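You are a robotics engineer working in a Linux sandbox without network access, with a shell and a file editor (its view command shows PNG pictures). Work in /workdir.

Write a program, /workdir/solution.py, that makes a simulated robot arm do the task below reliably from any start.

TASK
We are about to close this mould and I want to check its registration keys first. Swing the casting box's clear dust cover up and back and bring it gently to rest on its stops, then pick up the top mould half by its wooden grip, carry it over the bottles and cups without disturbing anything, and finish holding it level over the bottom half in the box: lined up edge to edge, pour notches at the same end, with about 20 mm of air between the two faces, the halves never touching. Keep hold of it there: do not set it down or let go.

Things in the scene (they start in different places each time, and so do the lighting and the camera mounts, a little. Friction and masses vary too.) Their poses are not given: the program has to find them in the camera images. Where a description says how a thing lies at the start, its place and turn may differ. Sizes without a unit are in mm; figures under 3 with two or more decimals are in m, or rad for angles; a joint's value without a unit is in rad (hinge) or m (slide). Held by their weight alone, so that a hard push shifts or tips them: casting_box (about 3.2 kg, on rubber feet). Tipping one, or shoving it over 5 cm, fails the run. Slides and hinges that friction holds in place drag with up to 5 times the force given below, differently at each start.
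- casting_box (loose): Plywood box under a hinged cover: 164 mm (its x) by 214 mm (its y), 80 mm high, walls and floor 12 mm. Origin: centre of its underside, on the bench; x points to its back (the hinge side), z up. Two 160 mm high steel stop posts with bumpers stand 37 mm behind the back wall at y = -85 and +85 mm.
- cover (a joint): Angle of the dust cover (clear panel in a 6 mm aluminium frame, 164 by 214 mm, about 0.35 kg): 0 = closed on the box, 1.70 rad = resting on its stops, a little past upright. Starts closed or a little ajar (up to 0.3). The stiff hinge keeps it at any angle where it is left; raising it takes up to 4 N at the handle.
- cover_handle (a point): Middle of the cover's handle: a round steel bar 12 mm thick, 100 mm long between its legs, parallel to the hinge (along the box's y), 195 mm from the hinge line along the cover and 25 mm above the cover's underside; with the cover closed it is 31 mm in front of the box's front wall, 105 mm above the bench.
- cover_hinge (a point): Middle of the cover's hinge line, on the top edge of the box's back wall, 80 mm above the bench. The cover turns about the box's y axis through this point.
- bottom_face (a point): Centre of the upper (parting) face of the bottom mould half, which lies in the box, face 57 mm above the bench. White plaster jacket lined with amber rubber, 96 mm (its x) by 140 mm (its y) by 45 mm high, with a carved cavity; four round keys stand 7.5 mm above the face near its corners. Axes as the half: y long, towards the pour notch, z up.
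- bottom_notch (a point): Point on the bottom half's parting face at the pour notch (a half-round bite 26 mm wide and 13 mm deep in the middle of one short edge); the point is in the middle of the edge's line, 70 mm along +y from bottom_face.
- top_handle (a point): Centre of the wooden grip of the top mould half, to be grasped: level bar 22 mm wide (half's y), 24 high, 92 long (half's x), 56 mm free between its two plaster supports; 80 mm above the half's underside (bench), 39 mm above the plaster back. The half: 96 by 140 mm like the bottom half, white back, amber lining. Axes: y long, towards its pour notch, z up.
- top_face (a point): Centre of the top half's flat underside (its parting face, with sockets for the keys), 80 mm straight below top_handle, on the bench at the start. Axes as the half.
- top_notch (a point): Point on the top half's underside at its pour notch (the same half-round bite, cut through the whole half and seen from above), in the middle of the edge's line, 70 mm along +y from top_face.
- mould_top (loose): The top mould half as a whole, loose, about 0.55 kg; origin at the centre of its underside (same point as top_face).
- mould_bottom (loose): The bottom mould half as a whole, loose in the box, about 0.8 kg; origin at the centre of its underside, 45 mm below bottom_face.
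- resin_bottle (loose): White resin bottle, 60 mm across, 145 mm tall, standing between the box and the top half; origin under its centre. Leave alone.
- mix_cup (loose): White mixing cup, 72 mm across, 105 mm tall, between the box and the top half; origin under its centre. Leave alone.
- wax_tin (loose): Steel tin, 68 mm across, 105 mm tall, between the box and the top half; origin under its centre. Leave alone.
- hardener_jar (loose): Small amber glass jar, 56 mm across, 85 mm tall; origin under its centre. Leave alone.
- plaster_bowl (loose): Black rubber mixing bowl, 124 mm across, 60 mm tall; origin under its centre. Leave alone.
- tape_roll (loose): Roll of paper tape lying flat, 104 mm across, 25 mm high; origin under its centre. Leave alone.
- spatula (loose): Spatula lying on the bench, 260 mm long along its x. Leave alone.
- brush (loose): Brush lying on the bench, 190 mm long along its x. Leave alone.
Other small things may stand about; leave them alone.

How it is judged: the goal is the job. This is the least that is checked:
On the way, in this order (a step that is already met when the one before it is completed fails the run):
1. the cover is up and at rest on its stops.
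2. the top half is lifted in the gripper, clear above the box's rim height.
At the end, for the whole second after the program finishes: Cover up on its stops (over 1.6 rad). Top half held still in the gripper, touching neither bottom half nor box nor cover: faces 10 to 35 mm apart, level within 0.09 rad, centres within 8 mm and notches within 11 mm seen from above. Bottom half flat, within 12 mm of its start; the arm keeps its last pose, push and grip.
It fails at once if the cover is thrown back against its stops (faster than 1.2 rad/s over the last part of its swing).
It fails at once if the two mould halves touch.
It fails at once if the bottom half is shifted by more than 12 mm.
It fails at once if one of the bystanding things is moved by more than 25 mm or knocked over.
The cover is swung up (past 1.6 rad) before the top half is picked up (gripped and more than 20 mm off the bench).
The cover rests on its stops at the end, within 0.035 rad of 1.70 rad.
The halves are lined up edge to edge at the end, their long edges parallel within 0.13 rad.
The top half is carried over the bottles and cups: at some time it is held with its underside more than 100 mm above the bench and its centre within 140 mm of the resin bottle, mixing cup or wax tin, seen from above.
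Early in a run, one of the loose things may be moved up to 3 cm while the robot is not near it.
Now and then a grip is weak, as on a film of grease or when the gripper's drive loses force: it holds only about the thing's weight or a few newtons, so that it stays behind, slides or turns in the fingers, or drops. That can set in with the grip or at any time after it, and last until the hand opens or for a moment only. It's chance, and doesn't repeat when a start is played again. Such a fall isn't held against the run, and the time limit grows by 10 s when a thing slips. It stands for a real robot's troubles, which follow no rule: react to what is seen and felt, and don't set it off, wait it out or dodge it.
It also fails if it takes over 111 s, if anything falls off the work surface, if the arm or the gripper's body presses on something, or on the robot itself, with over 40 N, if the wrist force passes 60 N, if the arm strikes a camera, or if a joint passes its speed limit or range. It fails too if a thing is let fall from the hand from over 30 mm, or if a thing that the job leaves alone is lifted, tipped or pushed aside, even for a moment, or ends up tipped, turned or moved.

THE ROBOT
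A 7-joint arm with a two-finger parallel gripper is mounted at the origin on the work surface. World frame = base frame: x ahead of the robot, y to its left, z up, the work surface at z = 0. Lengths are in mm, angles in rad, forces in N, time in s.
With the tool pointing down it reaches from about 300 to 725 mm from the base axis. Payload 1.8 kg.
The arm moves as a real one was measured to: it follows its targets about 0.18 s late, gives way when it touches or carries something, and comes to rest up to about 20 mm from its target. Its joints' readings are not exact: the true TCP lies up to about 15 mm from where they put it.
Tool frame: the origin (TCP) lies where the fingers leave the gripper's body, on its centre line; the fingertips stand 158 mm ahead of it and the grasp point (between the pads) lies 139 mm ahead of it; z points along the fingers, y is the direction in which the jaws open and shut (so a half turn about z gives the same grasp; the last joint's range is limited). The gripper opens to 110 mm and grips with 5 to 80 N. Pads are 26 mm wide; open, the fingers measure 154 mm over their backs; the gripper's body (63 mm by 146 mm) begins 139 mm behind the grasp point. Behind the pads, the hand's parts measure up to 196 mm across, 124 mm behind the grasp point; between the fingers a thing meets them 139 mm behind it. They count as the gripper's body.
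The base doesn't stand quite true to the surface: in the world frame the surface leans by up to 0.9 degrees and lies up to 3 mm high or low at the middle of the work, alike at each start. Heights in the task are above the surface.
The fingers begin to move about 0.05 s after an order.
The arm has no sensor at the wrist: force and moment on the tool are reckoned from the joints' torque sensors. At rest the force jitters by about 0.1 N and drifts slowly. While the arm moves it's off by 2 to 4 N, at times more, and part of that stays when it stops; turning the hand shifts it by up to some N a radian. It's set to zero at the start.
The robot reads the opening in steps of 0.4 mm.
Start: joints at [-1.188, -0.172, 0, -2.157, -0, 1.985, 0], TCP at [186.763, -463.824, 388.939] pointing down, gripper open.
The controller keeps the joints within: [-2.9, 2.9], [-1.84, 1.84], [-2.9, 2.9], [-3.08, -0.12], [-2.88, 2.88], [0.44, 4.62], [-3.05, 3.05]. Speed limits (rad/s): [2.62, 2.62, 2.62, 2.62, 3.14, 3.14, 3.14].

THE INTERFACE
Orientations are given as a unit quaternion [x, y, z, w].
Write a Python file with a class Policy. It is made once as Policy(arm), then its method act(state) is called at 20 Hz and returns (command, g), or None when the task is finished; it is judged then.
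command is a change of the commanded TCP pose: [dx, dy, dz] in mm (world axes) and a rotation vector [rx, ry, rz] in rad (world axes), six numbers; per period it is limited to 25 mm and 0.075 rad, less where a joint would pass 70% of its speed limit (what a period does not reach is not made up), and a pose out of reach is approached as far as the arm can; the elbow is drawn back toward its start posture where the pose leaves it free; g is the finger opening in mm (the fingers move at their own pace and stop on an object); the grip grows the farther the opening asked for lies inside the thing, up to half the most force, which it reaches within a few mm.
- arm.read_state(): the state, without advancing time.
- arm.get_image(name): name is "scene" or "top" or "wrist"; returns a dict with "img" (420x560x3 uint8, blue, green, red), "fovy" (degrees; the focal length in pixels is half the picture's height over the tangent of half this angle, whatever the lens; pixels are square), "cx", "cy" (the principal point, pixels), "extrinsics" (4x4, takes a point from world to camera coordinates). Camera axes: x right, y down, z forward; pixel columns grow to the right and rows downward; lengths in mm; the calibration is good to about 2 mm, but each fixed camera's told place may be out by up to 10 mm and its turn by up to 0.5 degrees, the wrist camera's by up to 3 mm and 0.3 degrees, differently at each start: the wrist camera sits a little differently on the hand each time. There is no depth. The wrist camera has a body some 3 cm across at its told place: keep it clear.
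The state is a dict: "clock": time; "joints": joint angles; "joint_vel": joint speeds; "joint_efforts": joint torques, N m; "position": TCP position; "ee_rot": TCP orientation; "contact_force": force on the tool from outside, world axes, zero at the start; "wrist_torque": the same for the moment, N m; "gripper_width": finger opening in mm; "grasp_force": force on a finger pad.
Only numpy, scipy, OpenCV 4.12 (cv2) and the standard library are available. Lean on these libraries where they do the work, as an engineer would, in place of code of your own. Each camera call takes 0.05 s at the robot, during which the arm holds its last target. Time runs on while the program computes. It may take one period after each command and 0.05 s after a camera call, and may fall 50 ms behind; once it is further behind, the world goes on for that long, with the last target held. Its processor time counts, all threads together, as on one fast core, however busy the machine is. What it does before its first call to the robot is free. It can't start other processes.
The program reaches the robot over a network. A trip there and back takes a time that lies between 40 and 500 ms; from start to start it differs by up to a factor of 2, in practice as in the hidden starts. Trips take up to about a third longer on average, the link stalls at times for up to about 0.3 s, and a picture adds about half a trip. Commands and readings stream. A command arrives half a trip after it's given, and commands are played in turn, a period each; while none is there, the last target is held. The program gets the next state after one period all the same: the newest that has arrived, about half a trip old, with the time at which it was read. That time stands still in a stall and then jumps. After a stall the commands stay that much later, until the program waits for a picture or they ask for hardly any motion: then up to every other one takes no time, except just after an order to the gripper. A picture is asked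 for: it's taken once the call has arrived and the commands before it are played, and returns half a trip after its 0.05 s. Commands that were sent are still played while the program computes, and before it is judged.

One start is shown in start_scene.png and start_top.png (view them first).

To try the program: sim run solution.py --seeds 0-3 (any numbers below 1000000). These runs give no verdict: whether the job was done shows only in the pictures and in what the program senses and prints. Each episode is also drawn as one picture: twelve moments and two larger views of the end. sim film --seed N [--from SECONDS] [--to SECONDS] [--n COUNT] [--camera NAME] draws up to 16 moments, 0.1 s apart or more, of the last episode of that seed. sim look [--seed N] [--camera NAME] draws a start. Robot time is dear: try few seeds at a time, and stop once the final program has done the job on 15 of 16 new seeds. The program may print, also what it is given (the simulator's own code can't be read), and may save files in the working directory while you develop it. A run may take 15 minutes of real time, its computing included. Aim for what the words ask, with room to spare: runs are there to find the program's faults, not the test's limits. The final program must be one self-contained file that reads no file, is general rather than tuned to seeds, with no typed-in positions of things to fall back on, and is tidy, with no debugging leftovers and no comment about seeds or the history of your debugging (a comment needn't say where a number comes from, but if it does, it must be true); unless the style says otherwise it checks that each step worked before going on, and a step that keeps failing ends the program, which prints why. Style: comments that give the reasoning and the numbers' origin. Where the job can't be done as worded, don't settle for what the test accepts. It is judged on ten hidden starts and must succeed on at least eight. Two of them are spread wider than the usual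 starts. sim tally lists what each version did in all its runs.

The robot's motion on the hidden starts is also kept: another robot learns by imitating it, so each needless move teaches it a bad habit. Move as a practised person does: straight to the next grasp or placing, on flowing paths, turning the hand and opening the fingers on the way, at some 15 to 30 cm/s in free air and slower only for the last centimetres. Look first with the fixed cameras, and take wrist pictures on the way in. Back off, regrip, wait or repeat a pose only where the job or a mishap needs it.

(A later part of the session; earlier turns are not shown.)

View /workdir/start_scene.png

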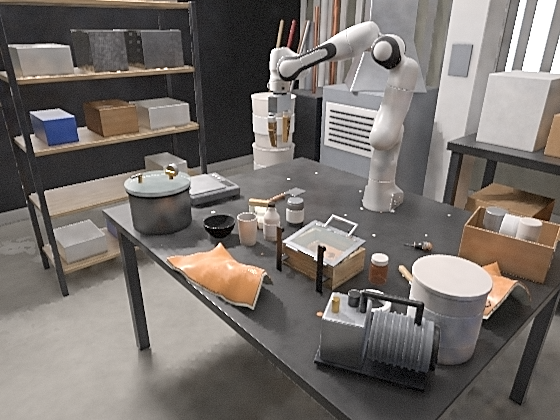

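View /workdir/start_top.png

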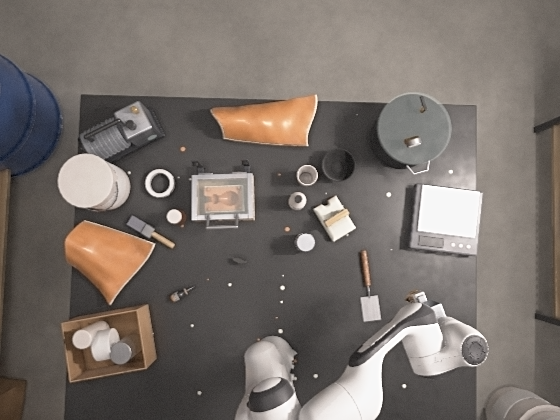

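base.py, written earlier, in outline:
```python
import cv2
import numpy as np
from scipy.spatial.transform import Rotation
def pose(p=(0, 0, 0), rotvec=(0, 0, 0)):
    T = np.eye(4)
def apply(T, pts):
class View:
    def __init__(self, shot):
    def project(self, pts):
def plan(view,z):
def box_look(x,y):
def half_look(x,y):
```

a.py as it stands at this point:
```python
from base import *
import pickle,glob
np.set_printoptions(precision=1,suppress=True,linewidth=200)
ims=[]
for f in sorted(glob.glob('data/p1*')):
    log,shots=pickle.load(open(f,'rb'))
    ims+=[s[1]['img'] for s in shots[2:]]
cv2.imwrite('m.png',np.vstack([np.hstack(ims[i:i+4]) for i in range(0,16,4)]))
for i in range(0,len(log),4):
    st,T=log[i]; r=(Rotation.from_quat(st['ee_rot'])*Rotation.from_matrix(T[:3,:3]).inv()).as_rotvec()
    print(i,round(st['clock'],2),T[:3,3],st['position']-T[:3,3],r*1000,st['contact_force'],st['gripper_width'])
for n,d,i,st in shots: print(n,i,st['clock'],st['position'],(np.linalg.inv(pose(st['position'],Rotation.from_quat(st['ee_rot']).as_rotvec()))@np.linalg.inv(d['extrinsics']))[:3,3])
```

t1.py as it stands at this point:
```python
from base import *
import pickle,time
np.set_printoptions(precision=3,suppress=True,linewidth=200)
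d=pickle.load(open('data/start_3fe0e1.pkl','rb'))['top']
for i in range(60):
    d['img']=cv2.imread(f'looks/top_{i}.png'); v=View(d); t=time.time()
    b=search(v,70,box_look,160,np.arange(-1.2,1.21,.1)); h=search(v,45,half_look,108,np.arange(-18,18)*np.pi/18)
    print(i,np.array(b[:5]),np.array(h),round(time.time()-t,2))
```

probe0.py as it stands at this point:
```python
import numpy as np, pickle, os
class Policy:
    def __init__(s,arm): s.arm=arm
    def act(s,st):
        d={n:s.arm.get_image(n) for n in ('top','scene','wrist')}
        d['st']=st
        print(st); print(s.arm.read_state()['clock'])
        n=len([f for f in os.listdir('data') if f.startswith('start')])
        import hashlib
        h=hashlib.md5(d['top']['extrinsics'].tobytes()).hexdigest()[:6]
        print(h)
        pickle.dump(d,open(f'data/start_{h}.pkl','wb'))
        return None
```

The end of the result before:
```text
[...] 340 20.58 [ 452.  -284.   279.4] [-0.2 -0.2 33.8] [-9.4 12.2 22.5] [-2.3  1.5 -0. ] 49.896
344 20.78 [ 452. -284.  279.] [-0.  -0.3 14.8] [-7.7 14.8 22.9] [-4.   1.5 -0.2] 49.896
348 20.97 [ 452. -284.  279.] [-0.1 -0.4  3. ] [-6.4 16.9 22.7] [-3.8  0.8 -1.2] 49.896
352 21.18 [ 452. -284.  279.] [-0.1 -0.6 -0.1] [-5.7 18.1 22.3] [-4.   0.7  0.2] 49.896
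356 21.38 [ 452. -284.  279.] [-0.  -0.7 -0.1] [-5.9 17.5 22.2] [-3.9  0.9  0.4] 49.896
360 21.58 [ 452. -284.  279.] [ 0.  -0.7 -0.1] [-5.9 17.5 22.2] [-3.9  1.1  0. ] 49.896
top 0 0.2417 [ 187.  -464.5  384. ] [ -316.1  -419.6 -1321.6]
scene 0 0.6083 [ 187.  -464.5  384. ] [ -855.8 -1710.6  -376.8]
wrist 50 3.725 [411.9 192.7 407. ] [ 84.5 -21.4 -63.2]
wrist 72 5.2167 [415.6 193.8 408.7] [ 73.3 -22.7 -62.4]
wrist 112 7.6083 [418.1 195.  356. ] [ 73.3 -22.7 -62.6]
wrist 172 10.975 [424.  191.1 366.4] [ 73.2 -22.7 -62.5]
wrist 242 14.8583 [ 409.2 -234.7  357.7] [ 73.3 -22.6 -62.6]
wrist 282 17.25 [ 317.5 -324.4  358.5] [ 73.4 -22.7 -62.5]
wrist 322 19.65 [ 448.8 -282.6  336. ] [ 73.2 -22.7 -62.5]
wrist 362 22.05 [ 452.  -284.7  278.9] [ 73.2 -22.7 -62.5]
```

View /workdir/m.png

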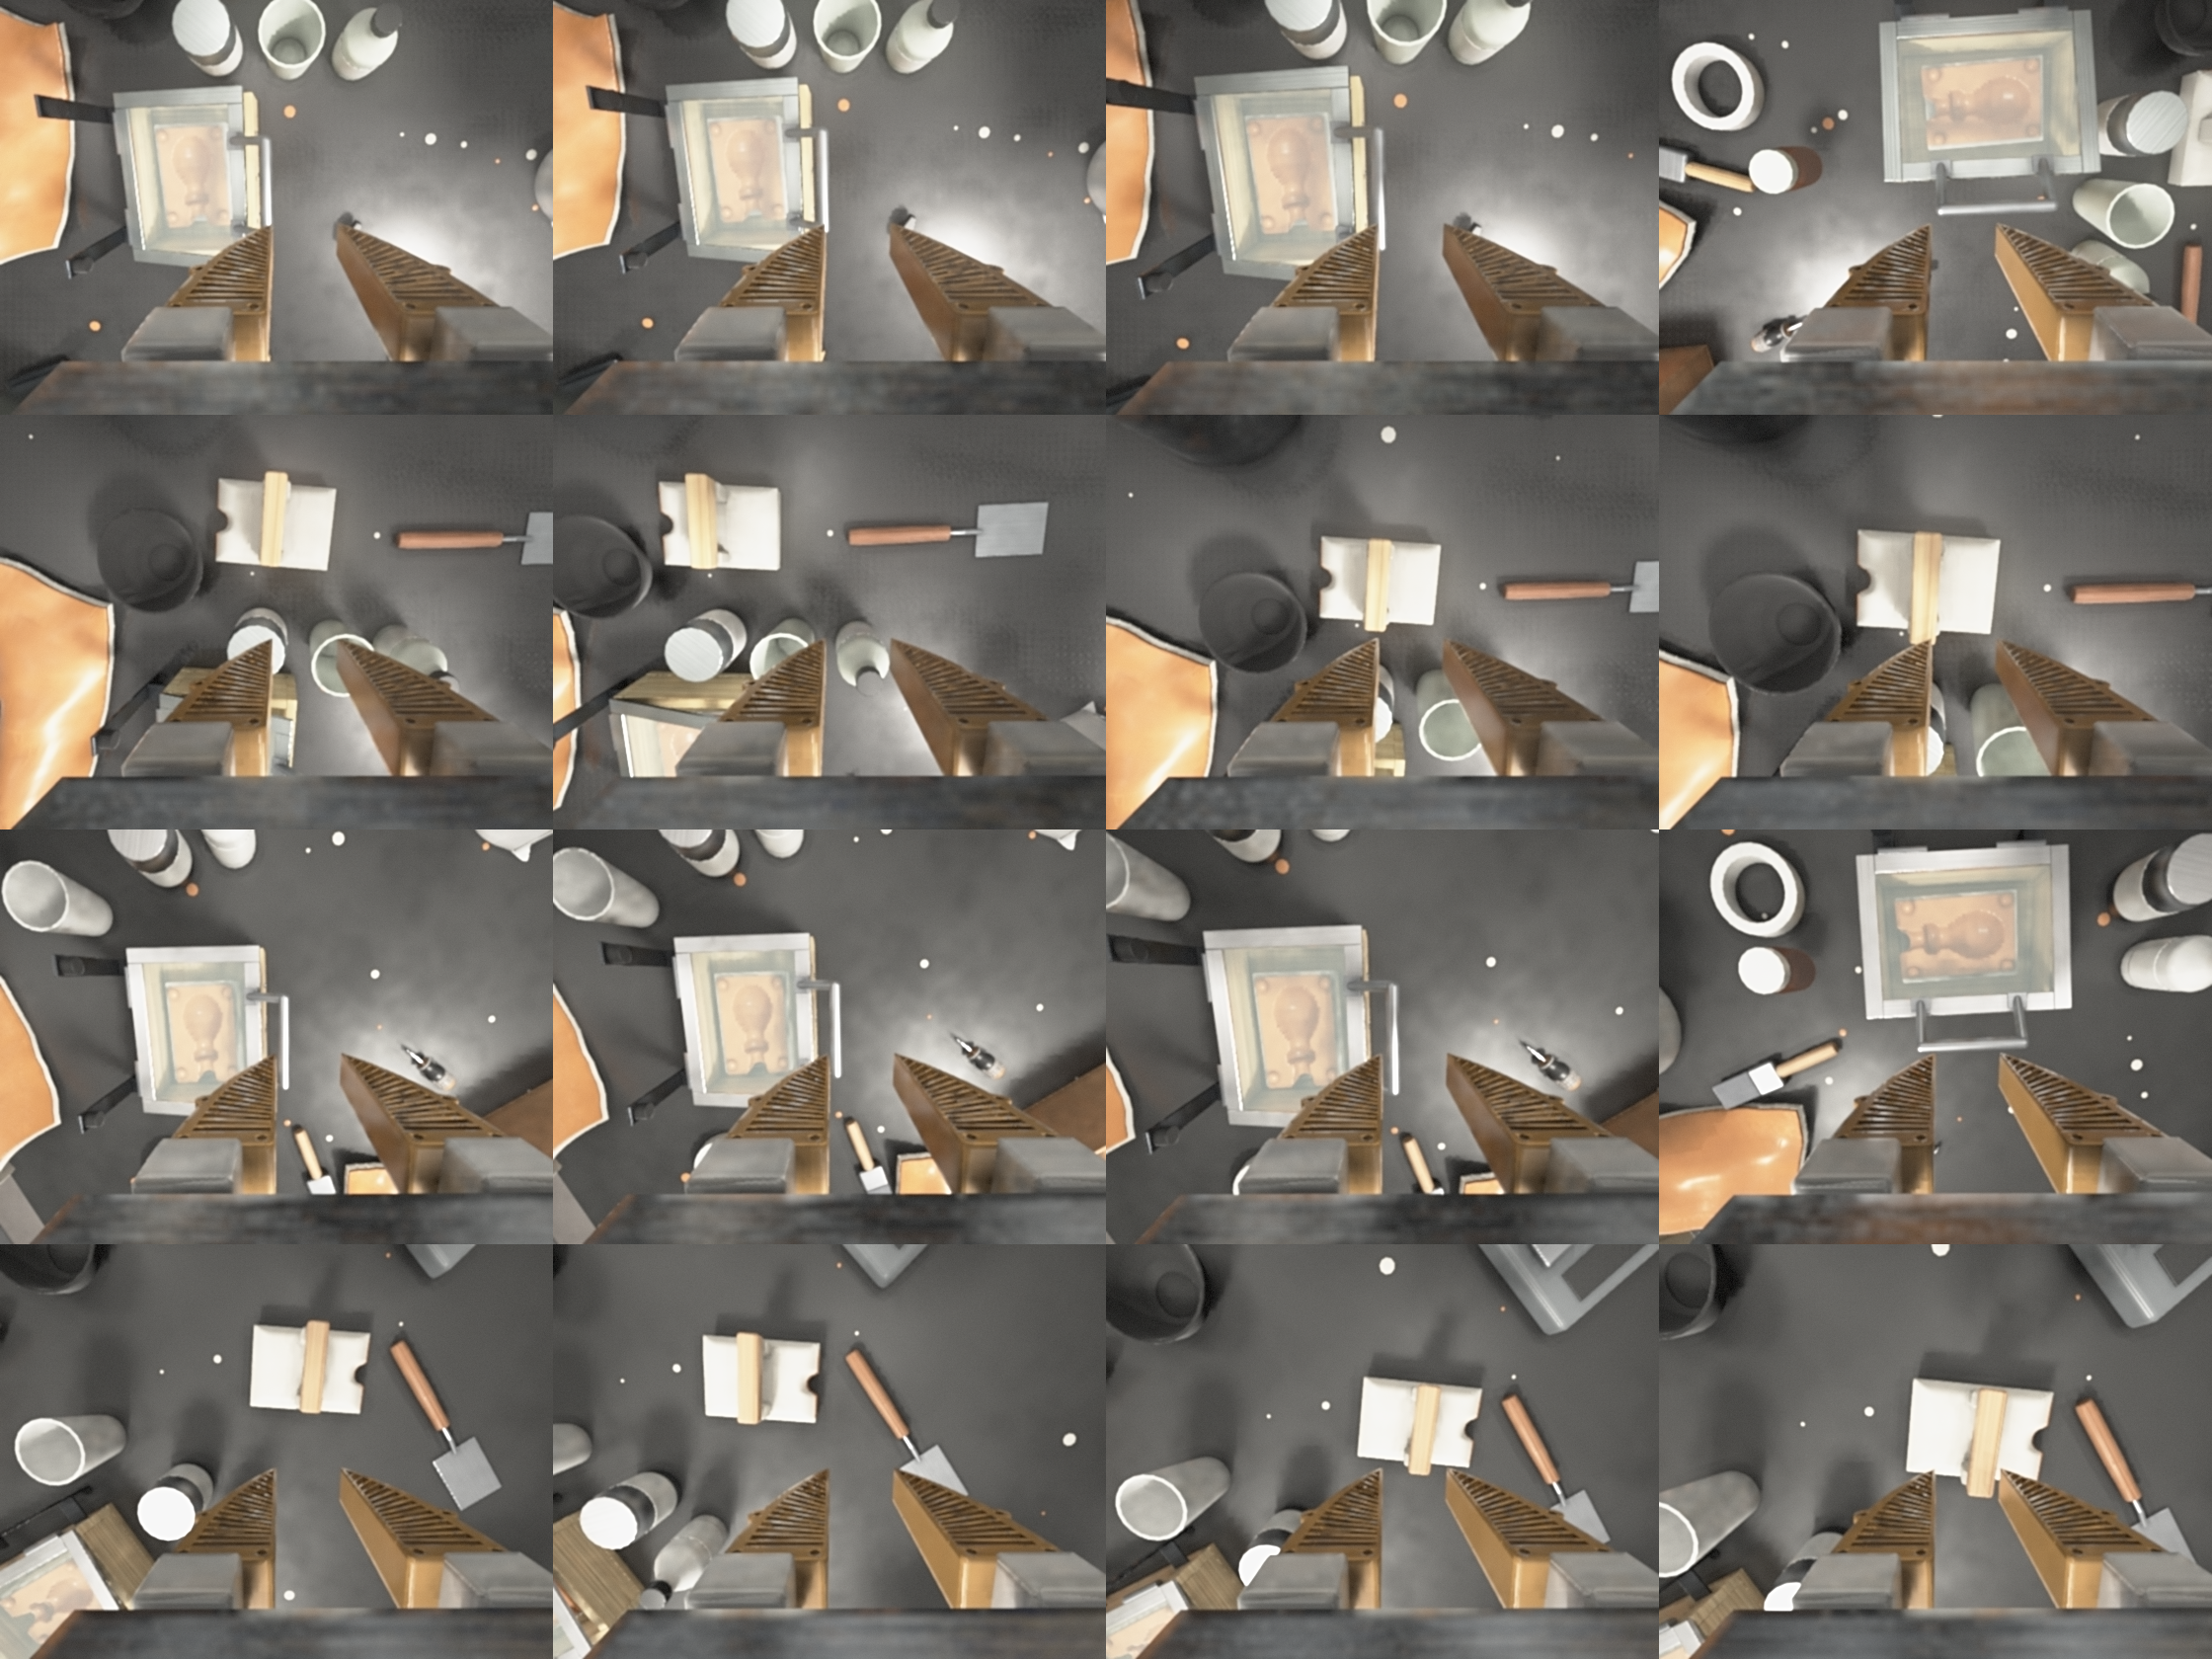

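```bash
cd /workdir; cat > a.py <<'E'
from base import *
import pickle,glob
A=pickle.load(open('data/p1_3e8f50.pkl','rb'))[1];B=pickle.load(open('data/p1_3fe0e1.pkl','rb'))[1]
def c(im,x,y,w): return cv2.resize(im[y:y+w,x:x+w],(640,640),interpolation=cv2.INTER_CUBIC)
S=[pickle.load(open(f,'rb'))['wrist']['img'] for f in sorted(glob.glob('data/start*'))]
ims=[c(B[9][1]['img'],240,110,170),c(S[1],10,160,160),c(S[3],10,110,160),c(B[4][1]['img'],80,80,240),c(A[4][1]['img'],70,50,240),c(B[5][1]['img'],190,0,240)]
cv2.imwrite('m.png',np.vstack([np.hstack(ims[:3]),np.hstack(ims[3:])]))
E
python3 a.py
```

View /workdir/m.png

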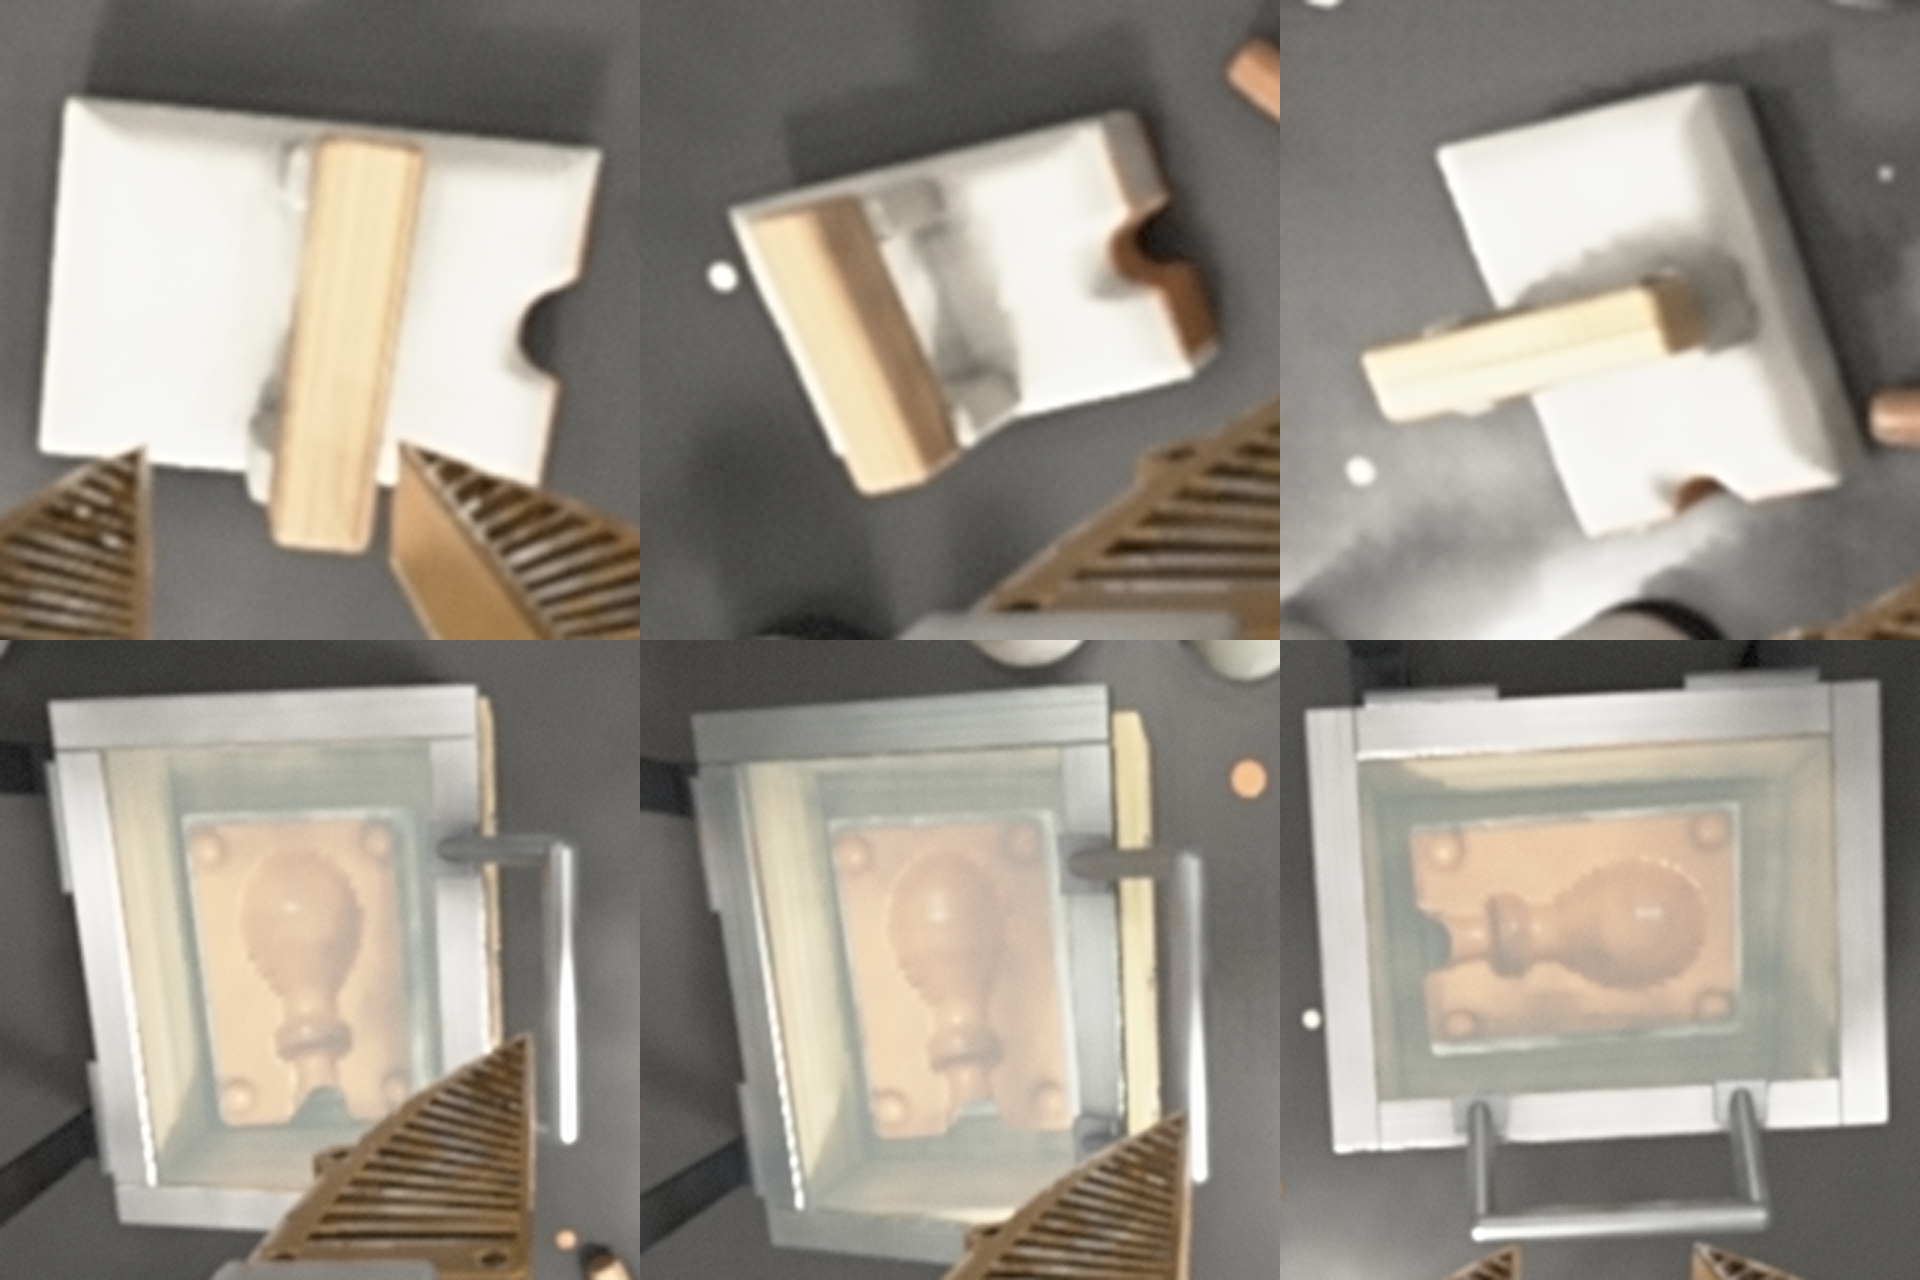

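```bash
cd /workdir; cat > vis.py <<'E'
import itertools
from collections import deque, namedtuple

import cv2
import numpy as np
from numpy.lib.stride_tricks import sliding_window_view
from scipy.interpolate import BSpline
from scipy.optimize import least_squares
from scipy.spatial.transform import Rotation

cv2.setNumThreads(1)  # The time of all threads is charged, so more of them gain nothing.

X, Y, Z, YAW, ROLL, PITCH = range(6)

# Sizes from the task's description.
PERIOD = 0.05
GRASP_AHEAD, TIPS_AHEAD = 139.0, 158.0      # from the TCP
HINGE = np.array([82.0, 0.0, 80.0])         # in the box's frame
HANDLE = np.array([-195.0, 0.0, 25.0])      # in the cover's frame, whose origin is the hinge
COVER_OPEN = 1.70
BOTTOM_FACE_HEIGHT = 57.0
GRIP_HEIGHT = 80.0
BOTTLE_HEIGHT = 145.0                       # the tallest thing on the way

# Sizes measured in wrist pictures.
FRAME_WIDTH = 18.0      # of the cover's aluminium frame
TOP_SIDE_HEIGHT = 30.0  # where the top half's upright sides meet its domed back
JACKET = 3.0            # plaster rim round the amber face, on all sides but the notch's


# ------------------------------------------------------------------ geometry

def matrix(pose):
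    """4x4 transform of a pose. Pitch is applied last, so for the cover it is the hinge angle."""
    T = np.eye(4)
    T[:3, :3] = Rotation.from_euler("ZXY", pose[3:]).as_matrix()
    T[:3, 3] = pose[:3]
    return T


def pose_of(T, near_yaw):
    """Inverse of matrix(). Yaw is kept unwrapped, since it decides where the last joint stands."""
    yaw, roll, pitch = Rotation.from_matrix(T[:3, :3]).as_euler("ZXY")
    return np.r_[T[:3, 3], near_yaw + wrap(yaw - near_yaw), roll, pitch]


def level(point, yaw):
    return np.r_[point, yaw, 0.0, 0.0]


def wrap(angle):
    return (angle + np.pi) % (2 * np.pi) - np.pi


def transform(T, points):
    return np.asarray(points, float) @ T[:3, :3].T + T[:3, 3]


def place(pose, points):
    return transform(matrix(pose), points)


def corners(xs, ys, zs):
    return list(itertools.product(xs, ys, zs))


# -------------------------------------------------------------------- vision

LIGHT, WARM, ANY = range(3)  # an edge's inner side is lighter, is more amber, or just differs
Fit = namedtuple("Fit", "pose support")  # support: share of the outline found in the picture


class View:
    """One picture with its calibration and a mask of the pixels that are not hidden."""

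    def __init__(self, shot):
        self.img = shot["img"].astype(np.float32)
        self.focal = 0.5 * self.img.shape[0] / np.tan(np.radians(shot["fovy"]) / 2)
        self.centre = np.array([shot["cx"], shot["cy"]])
        self.from_world = np.asarray(shot["extrinsics"], float)
        self.to_world = np.linalg.inv(self.from_world)
        self.free = np.ones(self.img.shape[:2], np.uint8)
        # Channels LIGHT (grey) and WARM (red less blue).
        self.tones = cv2.transform(self.img, np.array([[1 / 3, 1 / 3, 1 / 3], [-1, 0, 1]]))

    def project(self, points):
        q = transform(self.from_world, points)
        return self.focal * q[..., :2] / np.maximum(q[..., 2:], 1.0) + self.centre

    def hide(self, points):
        """Mask a convex body, with a 6 px margin for the error of the camera's mount."""
        hull = cv2.convexHull(self.project(points).astype(np.int32))
        cv2.fillConvexPoly(self.free, hull, 0)
        cv2.polylines(self.free, [hull], True, 0, 12)


def sample(image, pixels, interpolation=cv2.INTER_LINEAR):
    return cv2.remap(image, pixels.astype(np.float32), None, interpolation)


def rectangle(x0, x1, y0, y1, heights, kind):
    """Edges (start, end, kind), anticlockwise from above, in the order +x, +y, -x, -y."""
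    ring = [(x1, y0), (x1, y1), (x0, y1), (x0, y0), (x1, y0)]
    return [((*a, z), (*b, z), kind) for a, b, z in zip(ring, ring[1:], heights)]


def slab(eye, x0, x1, y0, y1, thickness):
    """Silhouette of a slab: where a side is in sight, its far edge makes the outline."""
    near, far = (thickness, 0.0) if eye[Z] > 0 else (0.0, thickness)
    in_sight = [eye[X] > x1, eye[Y] > y1, eye[X] < x0, eye[Y] < y0]
    return rectangle(x0, x1, y0, y1, np.where(in_sight, far, near), LIGHT)


def cover_edges(eye):
    w, face = FRAME_WIDTH, 6.0 if eye[Z] > 0 else 0.0
    return slab(eye, -164, 0, -107, 107, 6.0) + rectangle(w - 164, -w, w - 107, 107 - w, [face] * 4, ANY)


def top_edges(eye):
    return slab(eye, -48, 48, -70, 70, TOP_SIDE_HEIGHT) + rectangle(-46, 46, -11, 11, [GRIP_TOP] * 4, WARM)
GRIP_TOP=90.

def bottom_edges(eye):
    return rectangle(JACKET - 48, 48 - JACKET, JACKET - 70, 70, [0.0] * 4, WARM)


class Outline:
    """Points every 5 mm along a thing's edges, to be laid over one picture."""

    def __init__(self, view, edges, pose):
        self.view = view
        eye = transform(np.linalg.inv(matrix(pose)), view.to_world[:3, 3])
        rows = []
        for a, b, kind in edges(eye):
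            length = np.linalg.norm(np.subtract(b, a))
            along = np.subtract(b, a) / length
            # Seen from below, an anticlockwise ring runs clockwise.
            rows += [(a + s * along, along * np.sign(eye[Z]), kind) for s in np.arange(4, length - 3, 5)]
        self.points, self.along, self.kind = map(np.array, zip(*rows))

    def lay(self, pose):
        """Indices, pixels and outward normals of the points that are in sight."""
        T = matrix(pose)
        px = self.view.project(transform(T, self.points))
        t = self.view.project(transform(T, self.points + self.along)) - px
        normal = np.c_[-t[:, 1], t[:, 0]] / np.linalg.norm(t, axis=1, keepdims=True)
        seen = np.flatnonzero(sample(self.view.free, px[None], cv2.INTER_NEAREST)[0])
        return seen, px[seen], normal[seen]

    def slide(self, guesses, reach):
        """Shift each guess by up to `reach` px onto the picture's edges; best first."""
        r = reach // 2  # at half size
        small = cv2.pyrDown(self.view.tones)
        grad = np.stack([cv2.Sobel(small, -1, 1, 0), cv2.Sobel(small, -1, 0, 1)], -1) / 8
        # Saturating at about 5 levels a pixel makes a faint edge count as much as a glaring one.
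        grad *= self.view.free[::2, ::2, None, None] / (np.hypot(grad[..., :1], grad[..., 1:]) + 5)
        grad = np.pad(grad.transpose(2, 3, 0, 1), [(0, 0), (0, 0), (r, r + 1), (r, r + 1)])
        windows = sliding_window_view(grad, (2 * r + 1, 2 * r + 1), axis=(2, 3))
        found = []
        for guess in guesses:
            seen, px, normal = self.lay(guess)
            signed = self.kind[seen] != ANY
            u, v = np.round(px[signed] / 2).astype(int).T
            score = np.tensordot(-normal[signed].astype(np.float32), windows[self.kind[seen][signed], :, v, u])
            _, best, _, at = cv2.minMaxLoc(score)
            middle = self.view.project(place(guess, self.points.mean(0)) + np.eye(3, k=-1))
            shift = np.linalg.solve((middle[1:] - middle[0]).T, 2.0 * (np.array(at) - r))
            found.append((best, guess + np.r_[shift, 0, 0, 0, 0]))
        return [pose for _, pose in sorted(found, key=lambda item: -item[0])]

    def snap(self, pose, prior, spread):
        """Least-squares fit to the nearest edges, held to `prior` with deviations `spread`."""
        for reach in (6.0, 3.0, 2.0):
            seen, px, normal = self.lay(pose)
            if len(seen) < 0.3 * len(self.points):
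                return Fit(pose, 0.0)
            steps = np.arange(-reach, reach + 0.1, 0.2)
            line = px[:, None] + steps[:, None] * normal[:, None]
            drop = (sample(self.view.tones, line - 0.8 * normal[:, None], cv2.INTER_CUBIC)
                    - sample(self.view.tones, line + 0.8 * normal[:, None], cv2.INTER_CUBIC))
            rows = np.arange(len(seen))
            drop = np.dstack([drop, np.linalg.norm(drop, axis=2)])[rows, :, self.kind[seen]]
            # An edge is a peak of the step that stands clear of the pixel noise; near ones win.
            peak = (drop >= np.roll(drop, 1, 1)) & (drop >= np.roll(drop, -1, 1)) & (drop > 6)
            peak[:, [0, -1]] = False
            best = np.argmax(peak * drop * np.exp(-(steps / reach) ** 2), axis=1)
            hit = peak[rows, best]
            points, edge, normal = self.points[seen][hit], line[rows, best][hit], normal[hit]

            def misfit(p):
                off = np.sum((self.view.project(place(p, points)) - edge) * normal, axis=1)
                return np.r_[off / (1 + (off / 0.7) ** 2) ** 0.3, (p - prior) / spread]

            result = least_squares(misfit, pose, x_scale=[1, 1, 1, 0.01, 0.01, 0.01], method="lm", ftol=1e-3)
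            pose = result.x
        return Fit(pose, np.sum(np.abs(result.fun[:-6]) < 0.7) / len(seen))


def locate(view, edges, guess, spread, pitches=(0.0,), reach=50, tries=1):
    """Pose of a thing that lies within `reach` px and about 0.2 rad of yaw of the guess."""
    outline = Outline(view, edges, guess)
    guesses = [guess + [0, 0, 0, yaw, 0, pitch] for yaw in np.linspace(-0.18, 0.18, 7) for pitch in pitches]
    fits = [Outline(view, edges, start).snap(start, guess, np.array(spread))
            for start in outline.slide(guesses, reach)[:tries]]
    return max(fits, key=lambda fit: fit.support)


def hide_hand(view, tcp, opening):
    """Mask the fingers (wedges 26 mm wide), their carriers and the gripper's body."""
    for side in (-1, 1):
        inner = side * opening / 2
        view.hide(transform(tcp, corners((-13, 13), (inner, inner + 2 * side), (TIPS_AHEAD,))
                            + corners((-15, 15), (inner, inner + 42 * side), (50,))))
        view.hide(transform(tcp, corners((-22, 22), (inner, inner + 45 * side), (10, 45))))
    view.hide(transform(tcp, corners((-10, 32), (-73, 73), (0,))))
E
cat > dbg.py <<'E'
import numpy as np,cv2
np.set_printoptions(precision=3,suppress=True,linewidth=200)
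def draw(S,v,items,size=400):
    al=[]
    for e,p in items: al.append(S.Outline(v,e,p).lay(p)[1])
    px=np.vstack(al); c=(px.min(0)+px.max(0))/2; w=(px.max(0)-px.min(0)).max()*1.4; k=size/w
    M=np.array([[k,0,size/2-k*c[0]],[0,k,size/2-k*c[1]]])
    im=cv2.warpAffine((v.img*(0.7+0.3*v.free[...,None])).astype(np.uint8),M,(size,size),flags=cv2.INTER_CUBIC)
    for q in px: cv2.circle(im,tuple(np.round((M@np.r_[q,1])*16).astype(int)),16,(255,0,0),-1,cv2.LINE_AA,4)
    return im
def sheet(ims,n,f='m.png'):
    ims=ims+[ims[0]*0]*(-len(ims)%n); cv2.imwrite(f,np.vstack([np.hstack(ims[i:i+n]) for i in range(0,len(ims),n)]))
E
cat > t2.py <<'E'
import vis as S; from vis import *; from dbg import *
import pickle,time
d=pickle.load(open('data/start_3fe0e1.pkl','rb'));st=d['st'];H=np.eye(4);H[:3,:3]=Rotation.from_quat(st['ee_rot']).as_matrix();H[:3,3]=st['position']
M=d['wrist']['extrinsics']@H
ims=[]
for h,b,t in(('3fe0e1',(520,152,-.4),(452,-284,2.27)),('3e8f50',(572,84,.1),(548,-216,-1.4))):
    sh=pickle.load(open(f'data/p1_{h}.pkl','rb'))[1]
    sh.append((0,pickle.load(open(f'data/start_{h}.pkl','rb'))['wrist']))
    for i in range(2,11):
        t0=time.time(); v=View(sh[i][1]); hide_hand(v,v.to_world@M,50 if i<10 else 110)
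        if i<6:
            g=level(place(level((*b[:2],0),b[2]),HINGE),b[2]); e=cover_edges
            f=locate(v,e,g,[50,50,6,.3,.015,.5],pitches=(0,.1,.2,.3),tries=3); x=place(f.pose,HANDLE)
        else:
            e=top_edges; f=locate(v,e,level((*t[:2],0),t[2]),[50,50,6,.3,.015,.015]); x=''
        print(i,f.pose,round(f.support,2),x,round(time.time()-t0,3)); ims.append(draw(S,v,[(e,f.pose)]))
sheet(ims,5)
E
python3 t2.py
```

View /workdir/m.png

```text
2 [601.102 105.866  82.072  -0.362   0.007   0.018] 0.91 [419.111 174.505 110.668] 0.074
3 [601.288 106.847  83.419  -0.36    0.012   0.047] 0.84 [419.918 174.621 117.502] 0.055
4 [600.97  108.661  83.472  -0.356   0.016   0.036] 0.9 [418.962 175.714 115.517] 0.048
5 [595.335 111.219  88.416  -0.366   0.002   0.161] 0.94 [419.345 178.611 144.416] 0.072
6 [ 450.887 -317.728    9.957    2.192    0.016    0.01 ] 0.88  0.019
7 [ 448.034 -318.13     7.698    2.198   -0.002    0.008] 0.83  0.019
8 [ 450.208 -318.563    9.727    2.193    0.019    0.005] 0.88  0.019
9 [ 450.54  -317.559    8.3      2.195    0.024    0.005] 0.89  0.018
10 [ 443.741 -298.276   -1.415    2.185    0.013    0.003] 0.7  0.029
2 [672.651  67.127  84.257   0.13   -0.003   0.247] 0.83 [491.188  43.742 156.188] 0.072
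3 [673.117  67.386  84.604   0.132  -0.005   0.239] 0.75 [491.146  43.639 155.122] 0.06
4 [674.4    69.338  83.465   0.146   0.018   0.197] 0.7 [490.225  41.116 146.18 ] 0.06
5 [665.871  69.944  84.626   0.133  -0.025   0.244] 0.79 [484.093  47.492 156.057] 0.065
6 [ 584.487 -259.441    9.283   -1.459   -0.006   -0.01 ] 0.92  0.021
7 [ 584.635 -259.038    6.324   -1.458   -0.005   -0.011] 0.71  0.019
8 [ 583.57  -260.169    8.314   -1.459   -0.013   -0.008] 0.88  0.02
9 [ 583.686 -258.781    6.822   -1.458   -0.01    -0.004] 0.9  0.017
10 [ 556.525 -245.217   -3.803   -1.463   -0.002   -0.006] 0.94  0.014
```

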